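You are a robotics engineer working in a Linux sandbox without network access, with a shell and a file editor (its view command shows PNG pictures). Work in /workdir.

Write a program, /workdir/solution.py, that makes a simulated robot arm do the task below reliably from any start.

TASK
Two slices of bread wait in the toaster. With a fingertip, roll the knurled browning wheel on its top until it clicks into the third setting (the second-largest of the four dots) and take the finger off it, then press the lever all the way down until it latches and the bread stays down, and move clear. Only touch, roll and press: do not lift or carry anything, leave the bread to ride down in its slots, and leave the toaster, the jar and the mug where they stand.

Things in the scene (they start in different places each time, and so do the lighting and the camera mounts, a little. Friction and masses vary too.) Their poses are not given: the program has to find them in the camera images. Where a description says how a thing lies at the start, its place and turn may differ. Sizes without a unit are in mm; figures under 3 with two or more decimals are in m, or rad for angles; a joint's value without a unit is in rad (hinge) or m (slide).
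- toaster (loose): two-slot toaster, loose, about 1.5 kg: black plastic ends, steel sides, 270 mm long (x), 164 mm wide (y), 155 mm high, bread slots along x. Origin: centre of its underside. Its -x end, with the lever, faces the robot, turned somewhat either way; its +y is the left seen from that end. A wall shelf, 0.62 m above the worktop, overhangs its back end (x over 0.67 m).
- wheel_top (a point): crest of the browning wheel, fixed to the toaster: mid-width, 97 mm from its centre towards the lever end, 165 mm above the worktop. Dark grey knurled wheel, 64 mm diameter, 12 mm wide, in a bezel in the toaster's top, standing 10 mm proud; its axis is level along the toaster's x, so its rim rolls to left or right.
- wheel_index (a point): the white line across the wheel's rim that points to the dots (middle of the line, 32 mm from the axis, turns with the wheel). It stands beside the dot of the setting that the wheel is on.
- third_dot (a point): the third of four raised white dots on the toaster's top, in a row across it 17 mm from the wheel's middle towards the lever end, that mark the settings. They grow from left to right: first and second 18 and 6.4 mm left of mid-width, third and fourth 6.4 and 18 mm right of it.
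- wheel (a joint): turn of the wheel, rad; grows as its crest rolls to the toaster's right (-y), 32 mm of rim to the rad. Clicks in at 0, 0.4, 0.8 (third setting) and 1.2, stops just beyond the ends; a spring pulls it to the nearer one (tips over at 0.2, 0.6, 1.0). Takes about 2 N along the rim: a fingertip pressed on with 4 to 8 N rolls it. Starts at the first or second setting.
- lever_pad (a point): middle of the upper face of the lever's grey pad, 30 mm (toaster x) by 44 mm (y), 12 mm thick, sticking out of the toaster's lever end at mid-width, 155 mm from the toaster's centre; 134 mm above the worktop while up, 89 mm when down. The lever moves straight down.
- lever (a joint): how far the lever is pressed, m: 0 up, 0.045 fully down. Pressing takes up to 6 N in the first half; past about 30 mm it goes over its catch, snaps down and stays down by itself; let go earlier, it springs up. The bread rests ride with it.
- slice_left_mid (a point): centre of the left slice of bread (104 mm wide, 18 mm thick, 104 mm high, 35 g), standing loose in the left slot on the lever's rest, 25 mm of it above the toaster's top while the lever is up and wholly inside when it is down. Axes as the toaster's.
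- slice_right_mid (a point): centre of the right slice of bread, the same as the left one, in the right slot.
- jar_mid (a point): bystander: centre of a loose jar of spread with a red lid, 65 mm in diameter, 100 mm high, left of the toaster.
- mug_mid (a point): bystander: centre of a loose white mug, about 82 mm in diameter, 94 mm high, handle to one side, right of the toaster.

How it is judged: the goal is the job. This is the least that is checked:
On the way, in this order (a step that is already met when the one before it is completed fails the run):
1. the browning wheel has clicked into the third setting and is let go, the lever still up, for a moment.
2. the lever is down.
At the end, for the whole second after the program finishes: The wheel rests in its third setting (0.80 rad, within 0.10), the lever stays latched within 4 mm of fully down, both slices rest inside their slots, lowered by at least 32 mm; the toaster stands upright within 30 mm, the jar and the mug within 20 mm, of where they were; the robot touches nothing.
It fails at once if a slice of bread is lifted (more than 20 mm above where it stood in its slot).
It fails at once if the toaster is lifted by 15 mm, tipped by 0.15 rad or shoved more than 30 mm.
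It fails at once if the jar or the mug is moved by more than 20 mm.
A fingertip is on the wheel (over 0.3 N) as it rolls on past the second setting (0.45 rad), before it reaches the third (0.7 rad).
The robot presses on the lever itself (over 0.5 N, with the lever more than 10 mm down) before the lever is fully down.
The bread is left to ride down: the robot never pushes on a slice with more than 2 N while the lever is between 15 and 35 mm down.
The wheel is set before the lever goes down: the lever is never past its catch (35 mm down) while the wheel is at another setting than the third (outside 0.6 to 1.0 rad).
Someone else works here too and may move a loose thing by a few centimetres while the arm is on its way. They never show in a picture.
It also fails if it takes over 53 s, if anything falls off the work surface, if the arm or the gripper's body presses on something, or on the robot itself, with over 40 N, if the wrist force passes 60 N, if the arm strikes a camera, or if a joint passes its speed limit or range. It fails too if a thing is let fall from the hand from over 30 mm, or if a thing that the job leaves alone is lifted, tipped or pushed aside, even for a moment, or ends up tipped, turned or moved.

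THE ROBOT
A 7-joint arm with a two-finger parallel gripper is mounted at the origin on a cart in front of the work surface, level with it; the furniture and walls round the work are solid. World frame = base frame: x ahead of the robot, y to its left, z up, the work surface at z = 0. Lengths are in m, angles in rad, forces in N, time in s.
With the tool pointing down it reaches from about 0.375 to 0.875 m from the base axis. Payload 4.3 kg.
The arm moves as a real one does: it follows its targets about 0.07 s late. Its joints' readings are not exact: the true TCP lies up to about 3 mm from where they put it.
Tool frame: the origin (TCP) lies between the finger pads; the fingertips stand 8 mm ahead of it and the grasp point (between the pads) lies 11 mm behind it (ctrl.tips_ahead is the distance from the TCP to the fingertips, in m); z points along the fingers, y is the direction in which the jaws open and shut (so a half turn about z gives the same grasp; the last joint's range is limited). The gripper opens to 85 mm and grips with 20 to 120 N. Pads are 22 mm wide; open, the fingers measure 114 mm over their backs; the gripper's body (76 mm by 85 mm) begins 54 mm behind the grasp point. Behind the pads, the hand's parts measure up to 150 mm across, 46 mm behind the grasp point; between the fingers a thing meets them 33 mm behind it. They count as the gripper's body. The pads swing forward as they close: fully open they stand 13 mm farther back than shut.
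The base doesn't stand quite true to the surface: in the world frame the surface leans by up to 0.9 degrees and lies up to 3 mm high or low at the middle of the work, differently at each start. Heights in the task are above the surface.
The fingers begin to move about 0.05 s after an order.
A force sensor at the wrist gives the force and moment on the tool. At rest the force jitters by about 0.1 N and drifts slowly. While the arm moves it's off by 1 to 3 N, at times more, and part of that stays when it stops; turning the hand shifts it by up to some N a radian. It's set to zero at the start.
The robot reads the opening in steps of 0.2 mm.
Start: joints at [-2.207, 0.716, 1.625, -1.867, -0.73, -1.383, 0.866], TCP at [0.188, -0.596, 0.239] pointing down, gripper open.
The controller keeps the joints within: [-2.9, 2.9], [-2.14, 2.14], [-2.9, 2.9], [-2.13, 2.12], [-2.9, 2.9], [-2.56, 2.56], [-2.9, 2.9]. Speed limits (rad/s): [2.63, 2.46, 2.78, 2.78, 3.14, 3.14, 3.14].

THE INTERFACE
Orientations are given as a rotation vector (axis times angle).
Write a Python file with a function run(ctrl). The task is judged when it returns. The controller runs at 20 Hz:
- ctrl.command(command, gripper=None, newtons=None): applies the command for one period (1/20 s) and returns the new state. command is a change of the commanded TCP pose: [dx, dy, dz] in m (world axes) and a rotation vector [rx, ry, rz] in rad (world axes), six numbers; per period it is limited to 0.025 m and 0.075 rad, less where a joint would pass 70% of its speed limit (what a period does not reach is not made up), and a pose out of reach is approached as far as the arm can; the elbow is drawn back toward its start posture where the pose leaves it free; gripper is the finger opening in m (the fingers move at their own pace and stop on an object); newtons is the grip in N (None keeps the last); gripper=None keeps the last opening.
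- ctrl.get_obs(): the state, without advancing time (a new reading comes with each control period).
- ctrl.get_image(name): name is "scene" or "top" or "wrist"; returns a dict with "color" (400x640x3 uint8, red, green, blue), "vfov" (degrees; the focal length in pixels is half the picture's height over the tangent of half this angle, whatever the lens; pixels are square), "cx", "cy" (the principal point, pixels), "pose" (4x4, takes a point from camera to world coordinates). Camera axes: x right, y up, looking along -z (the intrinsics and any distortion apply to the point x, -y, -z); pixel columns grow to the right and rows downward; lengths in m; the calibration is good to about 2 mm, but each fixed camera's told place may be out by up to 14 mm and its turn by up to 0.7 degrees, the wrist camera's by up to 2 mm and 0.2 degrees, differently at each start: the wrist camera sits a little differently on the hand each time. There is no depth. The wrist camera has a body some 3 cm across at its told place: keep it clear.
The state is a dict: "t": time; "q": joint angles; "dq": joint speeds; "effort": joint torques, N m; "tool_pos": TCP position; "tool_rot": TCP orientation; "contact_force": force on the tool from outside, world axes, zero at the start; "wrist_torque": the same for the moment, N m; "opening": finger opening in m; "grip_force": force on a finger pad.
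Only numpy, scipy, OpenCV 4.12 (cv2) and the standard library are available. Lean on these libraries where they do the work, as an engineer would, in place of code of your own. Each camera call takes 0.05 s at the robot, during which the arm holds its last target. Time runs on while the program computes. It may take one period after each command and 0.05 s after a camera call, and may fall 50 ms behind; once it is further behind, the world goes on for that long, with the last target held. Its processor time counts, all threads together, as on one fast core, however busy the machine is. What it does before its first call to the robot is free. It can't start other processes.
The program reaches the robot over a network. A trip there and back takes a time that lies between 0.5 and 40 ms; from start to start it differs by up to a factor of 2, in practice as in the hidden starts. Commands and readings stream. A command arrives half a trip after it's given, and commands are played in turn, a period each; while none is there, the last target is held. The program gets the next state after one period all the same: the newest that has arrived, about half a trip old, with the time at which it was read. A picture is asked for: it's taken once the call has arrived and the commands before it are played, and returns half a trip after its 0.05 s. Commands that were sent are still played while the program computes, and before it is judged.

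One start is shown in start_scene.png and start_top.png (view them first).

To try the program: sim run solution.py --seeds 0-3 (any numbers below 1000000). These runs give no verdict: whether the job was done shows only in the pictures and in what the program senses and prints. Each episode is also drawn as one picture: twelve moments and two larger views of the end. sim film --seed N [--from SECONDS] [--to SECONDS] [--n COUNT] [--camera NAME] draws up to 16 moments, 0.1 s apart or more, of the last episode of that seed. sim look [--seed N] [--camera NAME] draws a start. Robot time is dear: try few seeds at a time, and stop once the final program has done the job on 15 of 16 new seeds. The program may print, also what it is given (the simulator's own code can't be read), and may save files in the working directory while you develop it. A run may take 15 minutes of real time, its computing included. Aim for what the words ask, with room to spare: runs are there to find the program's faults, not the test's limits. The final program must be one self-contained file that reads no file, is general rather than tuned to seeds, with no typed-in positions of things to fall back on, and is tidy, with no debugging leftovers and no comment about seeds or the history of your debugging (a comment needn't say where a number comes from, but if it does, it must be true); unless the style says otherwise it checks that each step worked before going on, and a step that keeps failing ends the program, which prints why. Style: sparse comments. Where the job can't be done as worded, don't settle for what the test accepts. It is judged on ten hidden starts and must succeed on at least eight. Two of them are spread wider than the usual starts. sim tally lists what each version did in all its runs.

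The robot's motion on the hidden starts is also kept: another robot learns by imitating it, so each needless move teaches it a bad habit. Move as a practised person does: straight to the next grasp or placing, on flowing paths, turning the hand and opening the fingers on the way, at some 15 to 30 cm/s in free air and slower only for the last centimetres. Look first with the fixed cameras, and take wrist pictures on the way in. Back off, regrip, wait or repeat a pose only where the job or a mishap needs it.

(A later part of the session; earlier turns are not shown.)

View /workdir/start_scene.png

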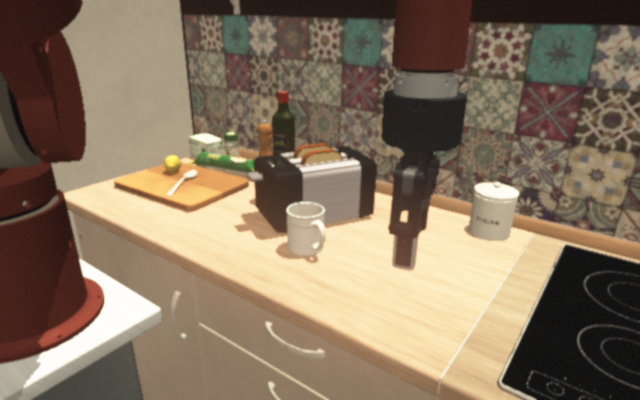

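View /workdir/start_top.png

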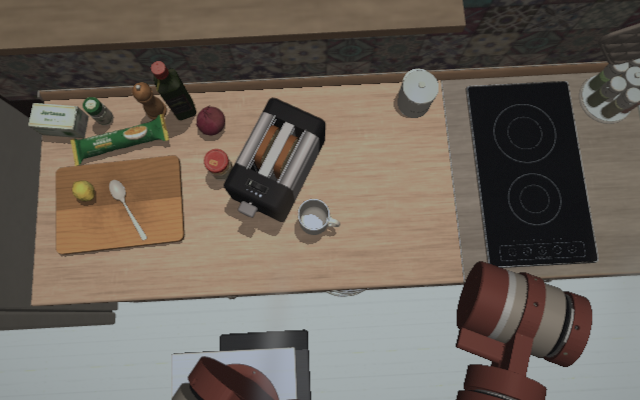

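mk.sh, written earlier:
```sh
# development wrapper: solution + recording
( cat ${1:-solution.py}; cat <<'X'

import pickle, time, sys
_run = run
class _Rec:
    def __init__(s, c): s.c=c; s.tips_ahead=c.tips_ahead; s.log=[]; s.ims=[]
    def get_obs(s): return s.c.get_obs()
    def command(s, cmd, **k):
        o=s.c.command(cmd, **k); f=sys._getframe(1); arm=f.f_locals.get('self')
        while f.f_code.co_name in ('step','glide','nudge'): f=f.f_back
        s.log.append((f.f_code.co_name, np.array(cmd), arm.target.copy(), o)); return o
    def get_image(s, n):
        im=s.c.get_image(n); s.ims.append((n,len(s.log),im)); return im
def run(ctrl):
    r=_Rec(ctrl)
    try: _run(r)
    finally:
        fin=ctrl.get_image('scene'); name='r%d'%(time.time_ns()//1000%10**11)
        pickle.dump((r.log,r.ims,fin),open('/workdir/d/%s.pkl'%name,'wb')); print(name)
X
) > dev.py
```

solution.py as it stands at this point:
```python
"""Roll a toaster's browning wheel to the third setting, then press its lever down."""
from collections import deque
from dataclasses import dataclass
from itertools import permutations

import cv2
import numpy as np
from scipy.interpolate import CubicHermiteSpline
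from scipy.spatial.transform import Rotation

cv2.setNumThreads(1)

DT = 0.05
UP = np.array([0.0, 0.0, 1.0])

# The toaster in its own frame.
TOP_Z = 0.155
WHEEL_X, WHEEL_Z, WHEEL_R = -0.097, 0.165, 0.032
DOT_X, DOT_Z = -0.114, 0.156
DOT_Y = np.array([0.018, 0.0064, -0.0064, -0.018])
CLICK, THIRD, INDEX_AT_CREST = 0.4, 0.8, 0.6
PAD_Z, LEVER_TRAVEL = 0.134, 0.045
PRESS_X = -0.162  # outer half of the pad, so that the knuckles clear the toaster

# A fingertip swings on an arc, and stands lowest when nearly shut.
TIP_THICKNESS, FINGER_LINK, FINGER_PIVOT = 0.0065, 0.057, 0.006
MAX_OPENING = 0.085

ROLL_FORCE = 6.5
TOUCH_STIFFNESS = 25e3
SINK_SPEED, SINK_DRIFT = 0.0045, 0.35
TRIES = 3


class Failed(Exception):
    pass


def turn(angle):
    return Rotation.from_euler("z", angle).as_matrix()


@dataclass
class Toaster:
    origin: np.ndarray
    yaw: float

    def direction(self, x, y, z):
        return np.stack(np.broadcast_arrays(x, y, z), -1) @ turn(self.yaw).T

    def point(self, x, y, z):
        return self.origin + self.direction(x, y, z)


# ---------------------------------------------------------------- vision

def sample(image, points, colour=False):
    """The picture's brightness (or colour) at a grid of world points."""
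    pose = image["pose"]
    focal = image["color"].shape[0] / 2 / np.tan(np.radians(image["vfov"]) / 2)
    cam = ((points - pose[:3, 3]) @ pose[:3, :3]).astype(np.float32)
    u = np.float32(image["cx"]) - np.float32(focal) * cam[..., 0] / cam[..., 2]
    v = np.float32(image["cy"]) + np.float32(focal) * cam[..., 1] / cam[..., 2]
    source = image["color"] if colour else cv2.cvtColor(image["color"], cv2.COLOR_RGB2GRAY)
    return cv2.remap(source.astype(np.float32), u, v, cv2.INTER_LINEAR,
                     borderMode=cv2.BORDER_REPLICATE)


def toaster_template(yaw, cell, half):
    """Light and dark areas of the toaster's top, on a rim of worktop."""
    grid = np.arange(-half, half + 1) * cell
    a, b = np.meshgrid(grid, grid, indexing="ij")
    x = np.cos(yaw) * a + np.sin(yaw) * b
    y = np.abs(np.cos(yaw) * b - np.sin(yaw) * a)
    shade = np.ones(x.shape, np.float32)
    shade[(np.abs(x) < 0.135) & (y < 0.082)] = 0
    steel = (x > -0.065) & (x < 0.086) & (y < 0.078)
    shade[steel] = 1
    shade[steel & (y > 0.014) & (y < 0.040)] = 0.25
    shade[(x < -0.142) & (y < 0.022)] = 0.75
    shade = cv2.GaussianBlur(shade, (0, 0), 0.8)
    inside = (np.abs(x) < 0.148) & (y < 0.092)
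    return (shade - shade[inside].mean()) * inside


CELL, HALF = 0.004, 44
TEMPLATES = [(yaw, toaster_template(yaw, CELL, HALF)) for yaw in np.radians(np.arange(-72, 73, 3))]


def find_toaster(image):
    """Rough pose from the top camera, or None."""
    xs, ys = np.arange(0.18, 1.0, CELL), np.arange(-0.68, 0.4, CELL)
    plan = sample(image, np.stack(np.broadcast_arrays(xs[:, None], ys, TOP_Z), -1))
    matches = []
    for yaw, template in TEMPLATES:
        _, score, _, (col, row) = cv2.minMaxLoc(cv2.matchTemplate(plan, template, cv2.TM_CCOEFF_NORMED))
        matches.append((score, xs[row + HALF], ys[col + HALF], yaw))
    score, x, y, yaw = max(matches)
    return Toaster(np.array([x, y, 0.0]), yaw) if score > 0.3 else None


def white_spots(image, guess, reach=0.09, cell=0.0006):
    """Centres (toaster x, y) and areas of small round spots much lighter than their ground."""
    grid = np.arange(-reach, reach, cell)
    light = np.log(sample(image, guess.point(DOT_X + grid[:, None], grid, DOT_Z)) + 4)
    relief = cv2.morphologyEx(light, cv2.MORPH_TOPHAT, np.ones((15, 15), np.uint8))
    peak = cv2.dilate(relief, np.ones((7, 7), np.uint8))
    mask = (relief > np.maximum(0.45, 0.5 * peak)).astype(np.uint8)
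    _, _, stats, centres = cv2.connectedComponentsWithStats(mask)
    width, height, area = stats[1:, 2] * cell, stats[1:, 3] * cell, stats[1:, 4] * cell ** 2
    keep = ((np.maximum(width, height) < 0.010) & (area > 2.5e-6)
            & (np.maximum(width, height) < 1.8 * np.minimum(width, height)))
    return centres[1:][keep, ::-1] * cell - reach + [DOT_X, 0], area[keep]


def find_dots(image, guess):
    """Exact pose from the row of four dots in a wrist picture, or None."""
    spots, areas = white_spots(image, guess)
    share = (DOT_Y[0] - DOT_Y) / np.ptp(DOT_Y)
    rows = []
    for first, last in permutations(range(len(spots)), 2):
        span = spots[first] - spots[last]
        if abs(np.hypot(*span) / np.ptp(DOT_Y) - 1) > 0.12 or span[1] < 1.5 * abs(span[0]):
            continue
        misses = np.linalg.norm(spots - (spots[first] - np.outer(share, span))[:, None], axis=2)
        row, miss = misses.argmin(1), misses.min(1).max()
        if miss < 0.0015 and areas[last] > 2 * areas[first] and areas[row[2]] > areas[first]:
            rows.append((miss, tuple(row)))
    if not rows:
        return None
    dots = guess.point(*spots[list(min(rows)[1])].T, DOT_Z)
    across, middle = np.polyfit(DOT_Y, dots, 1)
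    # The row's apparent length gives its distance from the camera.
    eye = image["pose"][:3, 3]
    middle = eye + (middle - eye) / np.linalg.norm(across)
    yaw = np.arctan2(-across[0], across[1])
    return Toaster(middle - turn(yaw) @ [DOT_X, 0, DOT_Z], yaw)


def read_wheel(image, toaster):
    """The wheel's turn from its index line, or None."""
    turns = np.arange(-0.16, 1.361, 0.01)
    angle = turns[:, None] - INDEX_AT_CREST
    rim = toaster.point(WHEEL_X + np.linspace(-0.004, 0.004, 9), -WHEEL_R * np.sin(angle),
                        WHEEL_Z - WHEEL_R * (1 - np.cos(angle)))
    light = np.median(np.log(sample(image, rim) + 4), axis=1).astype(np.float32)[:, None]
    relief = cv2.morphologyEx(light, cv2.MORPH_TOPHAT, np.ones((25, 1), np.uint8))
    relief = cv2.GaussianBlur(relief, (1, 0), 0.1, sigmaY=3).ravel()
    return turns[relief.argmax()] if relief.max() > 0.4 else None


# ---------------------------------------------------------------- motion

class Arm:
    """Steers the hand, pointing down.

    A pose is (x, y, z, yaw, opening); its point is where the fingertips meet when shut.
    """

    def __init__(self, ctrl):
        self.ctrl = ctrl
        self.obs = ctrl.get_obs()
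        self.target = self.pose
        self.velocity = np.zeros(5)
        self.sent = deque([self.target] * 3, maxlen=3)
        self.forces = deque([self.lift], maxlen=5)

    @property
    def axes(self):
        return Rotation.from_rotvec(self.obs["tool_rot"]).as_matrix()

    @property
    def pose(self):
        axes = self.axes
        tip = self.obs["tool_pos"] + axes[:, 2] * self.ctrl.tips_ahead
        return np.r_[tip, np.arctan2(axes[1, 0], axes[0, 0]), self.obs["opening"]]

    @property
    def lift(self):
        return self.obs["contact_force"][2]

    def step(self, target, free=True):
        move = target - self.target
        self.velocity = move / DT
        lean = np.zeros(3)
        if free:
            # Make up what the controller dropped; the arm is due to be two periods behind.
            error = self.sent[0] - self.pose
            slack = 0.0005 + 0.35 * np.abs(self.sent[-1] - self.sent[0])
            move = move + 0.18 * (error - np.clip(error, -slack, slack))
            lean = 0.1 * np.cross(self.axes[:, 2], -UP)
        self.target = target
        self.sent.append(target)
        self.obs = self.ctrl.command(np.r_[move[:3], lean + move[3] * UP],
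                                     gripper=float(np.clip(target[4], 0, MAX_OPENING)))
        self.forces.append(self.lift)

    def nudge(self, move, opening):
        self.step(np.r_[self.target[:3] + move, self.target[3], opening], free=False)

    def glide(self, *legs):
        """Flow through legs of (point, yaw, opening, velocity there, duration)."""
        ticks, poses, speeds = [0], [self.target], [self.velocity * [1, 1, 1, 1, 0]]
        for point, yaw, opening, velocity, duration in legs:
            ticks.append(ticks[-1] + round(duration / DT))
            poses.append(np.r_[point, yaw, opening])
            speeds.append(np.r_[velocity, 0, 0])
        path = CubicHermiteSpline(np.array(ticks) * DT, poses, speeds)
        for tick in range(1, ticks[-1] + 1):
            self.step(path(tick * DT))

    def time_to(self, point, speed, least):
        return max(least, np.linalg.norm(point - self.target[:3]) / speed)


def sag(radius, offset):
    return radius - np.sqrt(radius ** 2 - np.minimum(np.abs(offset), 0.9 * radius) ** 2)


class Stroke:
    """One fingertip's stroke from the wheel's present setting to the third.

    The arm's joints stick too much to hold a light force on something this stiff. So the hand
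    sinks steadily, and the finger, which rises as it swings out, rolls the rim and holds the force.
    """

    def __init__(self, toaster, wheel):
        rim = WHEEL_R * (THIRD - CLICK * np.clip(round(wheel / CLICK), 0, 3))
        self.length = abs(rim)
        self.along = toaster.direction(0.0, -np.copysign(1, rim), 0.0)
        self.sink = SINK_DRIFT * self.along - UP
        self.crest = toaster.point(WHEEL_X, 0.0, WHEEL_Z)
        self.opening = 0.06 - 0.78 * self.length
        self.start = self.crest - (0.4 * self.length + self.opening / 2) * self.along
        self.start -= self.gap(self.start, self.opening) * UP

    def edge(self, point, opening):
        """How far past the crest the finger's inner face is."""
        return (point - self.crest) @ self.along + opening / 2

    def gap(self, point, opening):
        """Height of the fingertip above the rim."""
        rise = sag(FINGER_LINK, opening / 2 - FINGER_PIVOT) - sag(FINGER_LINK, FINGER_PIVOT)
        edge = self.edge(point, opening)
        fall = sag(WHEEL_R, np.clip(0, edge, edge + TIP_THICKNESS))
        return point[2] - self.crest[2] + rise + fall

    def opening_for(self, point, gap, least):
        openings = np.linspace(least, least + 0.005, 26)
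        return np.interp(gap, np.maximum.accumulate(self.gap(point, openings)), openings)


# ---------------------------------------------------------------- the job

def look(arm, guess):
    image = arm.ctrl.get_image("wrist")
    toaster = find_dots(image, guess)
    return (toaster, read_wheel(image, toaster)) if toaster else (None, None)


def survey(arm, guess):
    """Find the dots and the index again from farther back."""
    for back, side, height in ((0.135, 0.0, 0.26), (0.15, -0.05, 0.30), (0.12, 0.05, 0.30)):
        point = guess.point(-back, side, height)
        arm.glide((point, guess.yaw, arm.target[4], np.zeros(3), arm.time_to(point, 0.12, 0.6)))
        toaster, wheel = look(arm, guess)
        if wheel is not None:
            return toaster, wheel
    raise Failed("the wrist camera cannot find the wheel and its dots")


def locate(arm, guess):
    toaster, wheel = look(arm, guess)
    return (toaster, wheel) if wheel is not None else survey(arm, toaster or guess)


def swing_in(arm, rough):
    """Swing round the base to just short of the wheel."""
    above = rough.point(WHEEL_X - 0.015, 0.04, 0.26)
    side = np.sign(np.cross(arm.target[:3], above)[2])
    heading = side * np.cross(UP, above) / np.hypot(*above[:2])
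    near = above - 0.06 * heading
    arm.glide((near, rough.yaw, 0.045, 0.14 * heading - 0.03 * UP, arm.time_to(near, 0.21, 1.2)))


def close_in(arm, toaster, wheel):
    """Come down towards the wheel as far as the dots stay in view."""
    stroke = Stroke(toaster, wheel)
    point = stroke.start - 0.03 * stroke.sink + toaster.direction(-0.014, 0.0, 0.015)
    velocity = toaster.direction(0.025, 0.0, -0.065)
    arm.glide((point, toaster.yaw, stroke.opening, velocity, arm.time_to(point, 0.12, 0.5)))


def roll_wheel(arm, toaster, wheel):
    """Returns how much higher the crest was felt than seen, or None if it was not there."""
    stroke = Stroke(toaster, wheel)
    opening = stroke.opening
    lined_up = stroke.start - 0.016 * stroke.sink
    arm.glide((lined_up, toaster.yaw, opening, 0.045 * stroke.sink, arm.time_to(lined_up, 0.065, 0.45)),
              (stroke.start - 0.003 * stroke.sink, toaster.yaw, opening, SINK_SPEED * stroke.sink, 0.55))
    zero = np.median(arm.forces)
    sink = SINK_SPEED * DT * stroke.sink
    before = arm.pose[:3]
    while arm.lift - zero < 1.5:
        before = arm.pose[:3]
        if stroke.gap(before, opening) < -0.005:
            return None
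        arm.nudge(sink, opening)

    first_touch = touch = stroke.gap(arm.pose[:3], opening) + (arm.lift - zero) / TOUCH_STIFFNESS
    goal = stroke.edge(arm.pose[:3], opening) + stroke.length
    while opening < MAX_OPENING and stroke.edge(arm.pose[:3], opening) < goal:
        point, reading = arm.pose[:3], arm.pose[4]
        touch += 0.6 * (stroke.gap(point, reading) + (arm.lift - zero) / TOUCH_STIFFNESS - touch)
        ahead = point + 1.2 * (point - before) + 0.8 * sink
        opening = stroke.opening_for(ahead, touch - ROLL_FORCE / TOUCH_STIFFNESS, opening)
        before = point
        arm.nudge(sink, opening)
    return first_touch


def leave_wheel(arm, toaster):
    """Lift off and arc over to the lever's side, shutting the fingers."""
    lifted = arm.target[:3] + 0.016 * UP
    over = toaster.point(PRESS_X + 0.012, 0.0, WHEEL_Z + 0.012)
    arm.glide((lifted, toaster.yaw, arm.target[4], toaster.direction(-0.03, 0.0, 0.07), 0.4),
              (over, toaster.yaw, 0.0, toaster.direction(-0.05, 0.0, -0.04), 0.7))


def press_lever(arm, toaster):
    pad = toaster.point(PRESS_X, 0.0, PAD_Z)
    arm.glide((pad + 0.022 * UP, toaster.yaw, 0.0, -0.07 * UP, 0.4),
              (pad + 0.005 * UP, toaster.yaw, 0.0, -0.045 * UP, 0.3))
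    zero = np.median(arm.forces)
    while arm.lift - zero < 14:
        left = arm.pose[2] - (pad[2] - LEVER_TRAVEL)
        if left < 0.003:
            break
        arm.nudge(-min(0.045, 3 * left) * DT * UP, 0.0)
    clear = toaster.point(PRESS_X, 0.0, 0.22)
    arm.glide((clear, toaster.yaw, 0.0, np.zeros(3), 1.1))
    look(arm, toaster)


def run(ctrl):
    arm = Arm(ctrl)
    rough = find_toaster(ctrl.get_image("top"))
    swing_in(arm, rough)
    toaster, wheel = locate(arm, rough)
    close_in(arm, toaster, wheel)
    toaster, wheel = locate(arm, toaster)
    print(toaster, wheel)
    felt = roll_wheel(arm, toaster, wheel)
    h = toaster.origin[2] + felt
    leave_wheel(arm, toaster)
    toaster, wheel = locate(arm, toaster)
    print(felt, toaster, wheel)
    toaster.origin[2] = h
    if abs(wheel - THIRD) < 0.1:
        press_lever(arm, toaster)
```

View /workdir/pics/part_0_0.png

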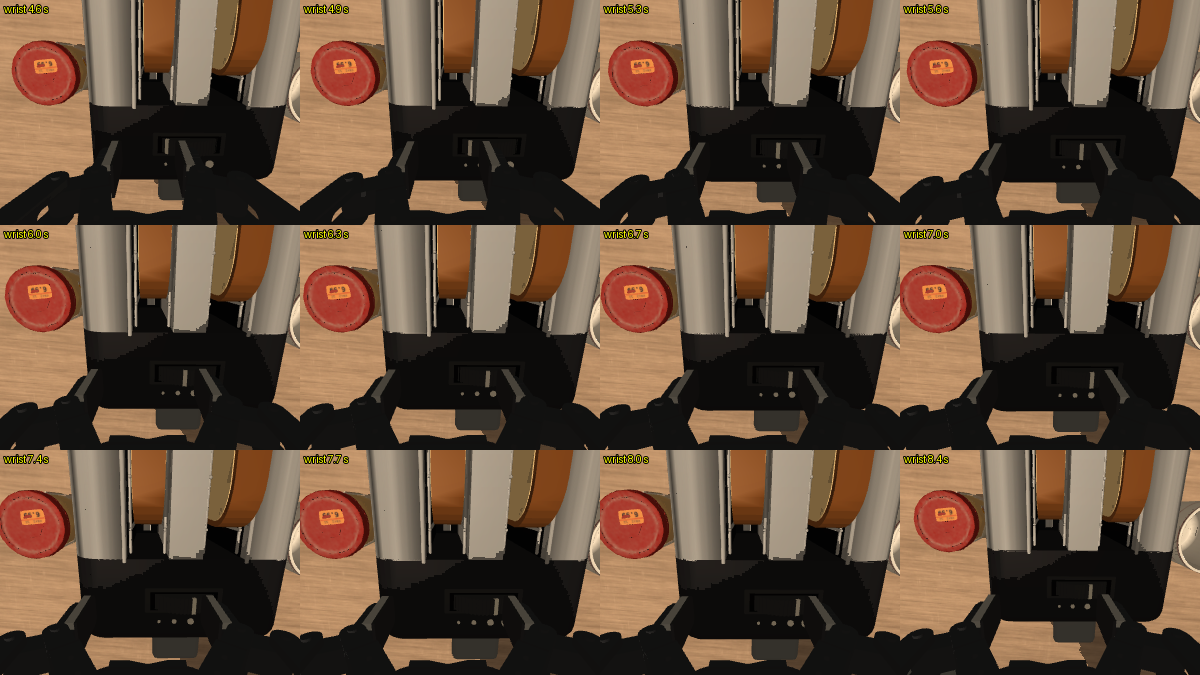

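```bash
cd /workdir; python3 - <<'E'
s=open('solution.py').read()
def rep(a,b):
    global s
    assert s.count(a)==1,a
    s=s.replace(a,b)
rep('''

# ---------------------------------------------------------------- motion''','''

def lever_is_down(image, toaster):
    """Seen from above the toaster's end, the outer edge of a raised pad hides a strip of worktop."""
    def tint(x, sides):
        y = np.add.outer(sides, np.linspace(-0.003, 0.003, 5)).ravel()
        patch = toaster.point(x + np.linspace(-0.002, 0.002, 5)[:, None], y, PAD_Z)
        colour = sample(image, patch, colour=True) + 4
        return np.median(np.log(colour[..., 0] / colour[..., 2]))

    pad, strip, worktop = tint(-0.148, [-0.008, 0.008]), tint(-0.165, [-0.01, 0.01]), tint(-0.165, [-0.031, 0.031])
    return abs(strip - worktop) < abs(strip - pad)


# ---------------------------------------------------------------- motion''')
rep('SINK_SPEED, SINK_DRIFT = 0.0045, 0.35\n','TOUCH_SPEED, SINK_SPEED, SINK_DRIFT = 0.004, 0.007, 0.35\nPRESS_SPEED, PRESS_LIMIT = 0.05, 11.0\n')
rep('TOP_Z = 0.155','TOP_Z = 0.155')
rep('# A fingertip swings','HIGH_REACH_X = 0.55  # keeps the wrist in front of the shelf while the hand is high\n\n# A fingertip swings')
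rep('0.18 * (error','0.13 * (error')
rep('''    def nudge(self, move, opening):
        self.step(np.r_[self.target[:3] + move, self.target[3], opening], free=False)

    def glide(self, *legs):
        """Flow through legs of (point, yaw, opening, velocity there, duration)."""''','''    def nudge(self, move, opening, free=False):
        self.step(np.r_[self.target[:3] + move, self.target[3], opening], free)

    def glide(self, *legs, max_lift=np.inf):
        """Flow through legs of (point, yaw, opening, velocity there, duration), unless pushed back."""''')
rep('''            self.step(path(tick * DT))
''','''            self.step(path(tick * DT))
            if self.lift > max_lift:
                return
''')
rep('rim = WHEEL_R * (THIRD - CLICK * np.clip(round(wheel / CLICK), 0, 3))','rim = WHEEL_R * (THIRD - wheel)')
rep('CLICK, THIRD, INDEX_AT_CREST = 0.4, 0.8, 0.6','THIRD, INDEX_AT_CREST = 0.8, 0.6')
rep('0.06 - 0.78 * self.length','0.06 - 0.7 * self.length')
rep('(0.4 * self.length + self.opening / 2)','(0.36 * self.length + self.opening / 2)')
rep('''    above = rough.point(WHEEL_X - 0.015, 0.04, 0.26)
''','''    above = rough.point(WHEEL_X - 0.015, 0.04, 0.26)
    above[0] = min(above[0], HIGH_REACH_X)
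''')
s=s[:s.index('def roll_wheel')]+'''def roll_wheel(arm, toaster, wheel):
    """Returns the height of the worktop as felt at the wheel, or None if the finger met nothing."""
    stroke = Stroke(toaster, wheel)
    opening = stroke.opening
    lined_up = stroke.start - 0.016 * stroke.sink
    arm.glide((lined_up, toaster.yaw, opening, 0.045 * stroke.sink, arm.time_to(lined_up, 0.065, 0.45)))
    arm.glide((stroke.start - 0.0025 * stroke.sink, toaster.yaw, opening, TOUCH_SPEED * stroke.sink, 0.6),
              max_lift=np.median(arm.forces) + 4)
    zero = np.median(arm.forces)
    speed = TOUCH_SPEED
    before = arm.pose[:3]
    while arm.lift - zero < 1.5:
        before = arm.pose[:3]
        if stroke.gap(before, opening) < -0.005:
            return None
        arm.nudge(speed * DT * stroke.sink, opening)

    def unloaded_gap():
        return stroke.gap(arm.pose[:3], arm.pose[4]) + (arm.lift - zero) / TOUCH_STIFFNESS

    touch = unloaded_gap()
    worktop = toaster.origin[2] + touch
    goal = stroke.edge(arm.pose[:3], opening) + stroke.length - 0.001
    while opening < MAX_OPENING - 0.002 and stroke.edge(arm.pose[:3], opening) < goal:
        if arm.lift - zero > 35:
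            break
        point, sink = arm.pose[:3], speed * DT * stroke.sink
        touch += 0.6 * (unloaded_gap() - touch)
        ahead = point + 1.2 * (point - before) + 0.8 * sink
        opening = stroke.opening_for(ahead, touch - ROLL_FORCE / TOUCH_STIFFNESS, opening)
        arm.nudge(sink, opening)
        before, speed = point, min(SINK_SPEED, speed + 0.002 * DT)
    arm.nudge(0.0005 * UP, opening + 0.002)
    return worktop


def leave_wheel(arm, toaster):
    """Lift off and arc over to the lever's side, shutting the fingers."""
    lifted = arm.target[:3] + toaster.direction(-0.003, 0.0, 0.018)
    over = toaster.point(PRESS_X + 0.012, 0.0, WHEEL_Z + 0.012)
    arm.glide((lifted, toaster.yaw, arm.target[4], toaster.direction(-0.025, 0.0, 0.07), 0.35),
              (over, toaster.yaw, 0.0, toaster.direction(-0.05, 0.0, -0.04), 0.7))


def set_wheel(arm, toaster, wheel):
    """Returns the toaster as last seen, with its height as felt."""
    for _ in range(TRIES):
        close_in(arm, toaster, wheel)
        toaster, wheel = locate(arm, toaster)
        worktop = roll_wheel(arm, toaster, wheel)
        leave_wheel(arm, toaster)
        toaster, wheel = locate(arm, toaster)
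        if abs(wheel - THIRD) < 0.08:
            if worktop is not None and abs(worktop - toaster.origin[2]) < 0.005:
                toaster.origin[2] = worktop
            return toaster
        print(f"The wheel is at {wheel:.2f} rad after the stroke.")
    raise Failed("the wheel will not click into the third setting")


def press_lever(arm, toaster):
    """Follow the lever down to just short of its hard stop, then rise clear."""
    pad = toaster.point(PRESS_X, 0.0, PAD_Z)
    lined_up = pad + 0.022 * UP
    arm.glide((lined_up, toaster.yaw, 0.0, -0.07 * UP, arm.time_to(lined_up, 0.07, 0.4)),
              (pad + 0.004 * UP, toaster.yaw, 0.0, -PRESS_SPEED * UP, 0.3),
              max_lift=np.median(arm.forces) + PRESS_LIMIT)
    zero = np.median(arm.forces)
    for _ in range(round(3 / DT)):
        to_go = arm.pose[2] - (pad[2] - LEVER_TRAVEL)
        if to_go < 0.0035 or arm.lift - zero > PRESS_LIMIT:
            break
        arm.nudge(-min(PRESS_SPEED, 3 * to_go) * DT * UP, 0.0, free=True)
    arm.glide((toaster.point(PRESS_X, 0.0, 0.22), toaster.yaw, 0.0, np.zeros(3), 1.0))


def latch_lever(arm, toaster):
    for _ in range(TRIES):
        press_lever(arm, toaster)
        image = arm.ctrl.get_image("wrist")
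        toaster = find_dots(image, toaster) or toaster
        if lever_is_down(image, toaster):
            wheel = read_wheel(image, toaster)
            if wheel is not None and abs(wheel - THIRD) > 0.1:
                raise Failed(f"the lever is down, but the wheel has moved to {wheel:.2f} rad")
            return
        print("The lever is still up after the press.")
    raise Failed("the lever will not stay down")


def first_look(ctrl):
    for _ in range(TRIES):
        rough = find_toaster(ctrl.get_image("top"))
        if rough:
            return rough
    raise Failed("the top camera cannot find the toaster")


def run(ctrl):
    arm = Arm(ctrl)
    try:
        rough = first_look(ctrl)
        swing_in(arm, rough)
        toaster = set_wheel(arm, *locate(arm, rough))
        latch_lever(arm, toaster)
    except Failed as reason:
        print(f"Stopped: {reason}.")
    else:
        print("The wheel is on the third setting and the lever is latched.")
'''
open('solution.py','w').write(s)
E
cat > rep.py <<'E'
import sys,pickle,re
from solution import *
import solution as S
np.set_printoptions(precision=1,suppress=True,linewidth=200)
txt=open(sys.argv[1]).read(); tiles=[]
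for seed,n in re.findall(r'seed (\d+): .*?(r\d{8,})',txt,re.S):
    log,ims,fin=pickle.load(open('d/%s.pkl'%n,'rb'))
    g=find_toaster(ims[0][2]);print('seed',seed,n,'rough',g.point(WHEEL_X,0,0)[:2]*1e3,round(g.yaw,2))
    for nm,k,im in ims[1:]:
        T=find_dots(im,g);g=T or g;w=T and read_wheel(im,T)
        print('   ',k,log[k-1][0],T and (T.point(WHEEL_X,0,WHEEL_Z)*1e3,round(float(T.yaw),3),w is not None and round(float(w),2)))
    r=[l for l in log if l[0]=='roll_wheel'];F=np.array([l[3]['contact_force'][2] for l in r]);F-=np.median(F[15:22]);i=np.argmax(F>1.5)
    lv=[l[3]['contact_force'][2] for l in log if l[0]=='leave_wheel'][:7]
    print('    touch@',i,'F',F[i:].round().astype(int),np.round(lv).astype(int),'op %.0f'%(r[-1][2][4]*1e3))
    p=[l for l in log if l[0]=='press_lever']
    if p:
        L=np.array([turn(-g.yaw)@(l[3]['tool_pos']-g.origin)-[0,0,.008] for l in p])*1e3;j=L[:,2].argmin();m=L[:j,2]<158
        print('    press x',L[:j][m,0].min().round(1),L[:j][m,0].max().round(1),'y',abs(L[:j][m,1]).max().round(1),'zmin',L[j,2].round(1),'F',np.round([l[3]['contact_force'][2] for l in p[10:j+3]]).astype(int),'q3 %.2f'%p[j][3]['q'][2])
    tiles.append(np.hstack([cv2.resize(x['color'][...,::-1],None,fx=.5,fy=.5,interpolation=cv2.INTER_AREA) for x in (ims[-1][2],fin)]))
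    cv2.putText(tiles[-1],seed,(4,18),0,.6,(0,255,255),2)
while len(tiles)%2: tiles.append(tiles[0]*0)
cv2.imwrite('d/m.png',np.vstack([np.hstack(tiles[i:i+2]) for i in range(0,len(tiles),2)]))
E
python3 - <<'E'
from solution import *
import pickle
for i in range(4):
    D=pickle.load(open('d/q%d.pkl'%i,'rb'));g=find_toaster(D['top'])
    for k,im,o in D['im'][1:3]:
        T=find_dots(im,g);print(i,k,(turn(-T.yaw)@(im['pose'][:3,3]-T.origin)).round(3),lever_is_down(im,T))
log,ims,fin=pickle.load(open('d/r17725956803.pkl','rb'));g=find_toaster(ims[0][2]);T=find_dots(ims[-1][2],g);print(lever_is_down(ims[-1][2],T))
E
sh mk.sh; sim run dev.py --seeds 1,6,7,8 | tee o.txt; python3 rep.py o.txt
```

```text
0 38 [-0.125 -0.046  0.38 ] False
0 44 [-0.07  -0.009  0.383] False
1 38 [-0.102 -0.071  0.38 ] False
1 44 [-0.052 -0.027  0.381] False
2 38 [-0.09  -0.094  0.379] False
2 44 [-0.053 -0.037  0.38 ] False
3 38 [-0.035 -0.129  0.373] False
3 44 [-0.031 -0.046  0.379] False
True
seed 1: ran (11.08 s)
  peaks (forces smoothed over 0.04 s; joint_speed as a share of its limit): {'wrist_N': 10.72, 'joint_speed': 0.83}
  printed:
    The wheel is on the third setting and the lever is latched.
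    r17889440782
seed 6: ran (11.92 s)
  peaks (forces smoothed over 0.04 s; joint_speed as a share of its limit): {'wrist_N': 12.08, 'joint_speed': 0.55}
  printed:
    The wheel is on the third setting and the lever is latched.
    r17890478537
seed 7: ran (13.22 s)
  peaks (forces smoothed over 0.04 s; joint_speed as a share of its limit): {'wrist_N': 16.23, 'joint_speed': 0.58}
  printed:
    The wheel is on the third setting and the lever is latched.
    r17891965780
seed 8: ran (12.01 s)
  peaks (forces smoothed over 0.04 s; joint_speed as a share of its limit): {'wrist_N': 11.18, 'joint_speed': 0.75}
  printed:
    The wheel is on the third setting and the lever is latched.
    r17893728430
seed 1 drawn, picture: /workdir/pics/film_14_1.png
seed 6 drawn, picture: /workdir/pics/film_14_6.png
seed 7 drawn, picture: /workdir/pics/film_14_7.png
seed 8 drawn, picture: /workdir/pics/film_14_8.png
4 run
seed 1 r17889440782 rough [ 445.6 -228. ] 0.47
    38 swing_in (array([ 460. , -242.2,  165.2]), 0.5, 0.4)
    51 close_in (array([ 460.5, -242.9,  164.2]), 0.501, 0.4)
    131 leave_wheel (array([ 459.8, -242.8,  164.2]), 0.505, 0.81)
    186 press_lever (array([ 459.3, -242.8,  164.4]), 0.505, 0.8)
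    touch@ 35 F [ 5  9  5  6 10 10  8  7  8  9  8  8  8  8  8  8  8  8  9  9  9  9  9  9] [ 1  0  0  0 -1  0  0] op 72
    press x -162.4 -159.8 y 1.0 zmin 90.7 F [0 1 0 0 0 0 3 4 5 5 6 6 6 5 5 3 2 1 0 0 0 0 0 0 0 0 0 0 0] q3 0.39
seed 6 r17890478537 rough [ 537.1 -255.8] -0.21
    44 swing_in (array([ 540.7, -255.9,  168.3]), -0.178, 0.4)
    57 close_in (array([ 541.5, -256.1,  167.2]), -0.178, 0.4)
    147 leave_wheel (array([ 541.1, -255.5,  167.4]), -0.176, 0.81)
    202 press_lever (array([ 540.4, -254.9,  166. ]), -0.175, 0.8)
    touch@ 44 F [ 5 12  8  4 11 12  5  5  9  7  6  9  9  6  6  8  7  6  8  8  7  8  8  8  8] [2 0 0 0 0 0 0] op 72
    press x -162.6 -160.2 y 2.4 zmin 91.0 F [ 0  0  1  0  0  0  0  2  4  5  6  7  6  5  5  4  3  1  0  0  0  0  0  0  0  0  0  0 -1] q3 0.85
seed 7 r17891965780 rough [ 541.5 -139. ] -0.63
    54 swing_in (array([ 542.3, -139.4,  167.1]), -0.631, 0.0)
    67 close_in (array([ 543.1, -139.6,  166.3]), -0.632, 0.0)
    173 leave_wheel (array([ 542.8, -138.9,  166.4]), -0.635, 0.81)
    227 press_lever (array([ 542.6, -138.7,  167.1]), -0.634, 0.8)
    touch@ 38 F [ 2  6  7  7 10 11 12 13 14 15 15 14 14 13 10 10  9  9  9  9 10 11 10 11 11 11 11 11 11 11 10 10 10  9 10  9  9 10 10 10 11 11 11 12 12 12 13] [ 9  3  3  0 -1 -1 -1] op 82
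    press x -164.1 -161.0 y 2.7 zmin 90.4 F [ 0  0  0  0  0  0  1  4  5  5  5  6  5  5  4  3  2  1  0  0  1  0  0  0  0  0  0 -1] q3 0.52
seed 8 r17893728430 rough [ 480.2 -107.2] 0.16
    51 swing_in (array([479.9, -98.7, 164.7]), 0.181, 0.4)
    66 close_in (array([480.4, -99.2, 163.4]), 0.178, 0.4)
    150 leave_wheel (array([479.5, -99.2, 163.2]), 0.181, 0.8)
    204 press_lever (array([479.5, -99.2, 163.9]), 0.177, 0.8)
    touch@ 38 F [3 8 8 7 8 9 9 8 8 8 8 8 8 8 8 8 9 9 9 9 9 9 9 9 9] [ 3  0  0  0  0 -1  0] op 72
    press x -163.1 -160.8 y 2.0 zmin 90.4 F [ 0  0  0  0  0  1  2  4  5  5  6  6  6  5  5  3  2  1  0  1  0 -1 -1  0  0  0  0  0] q3 -0.01
```

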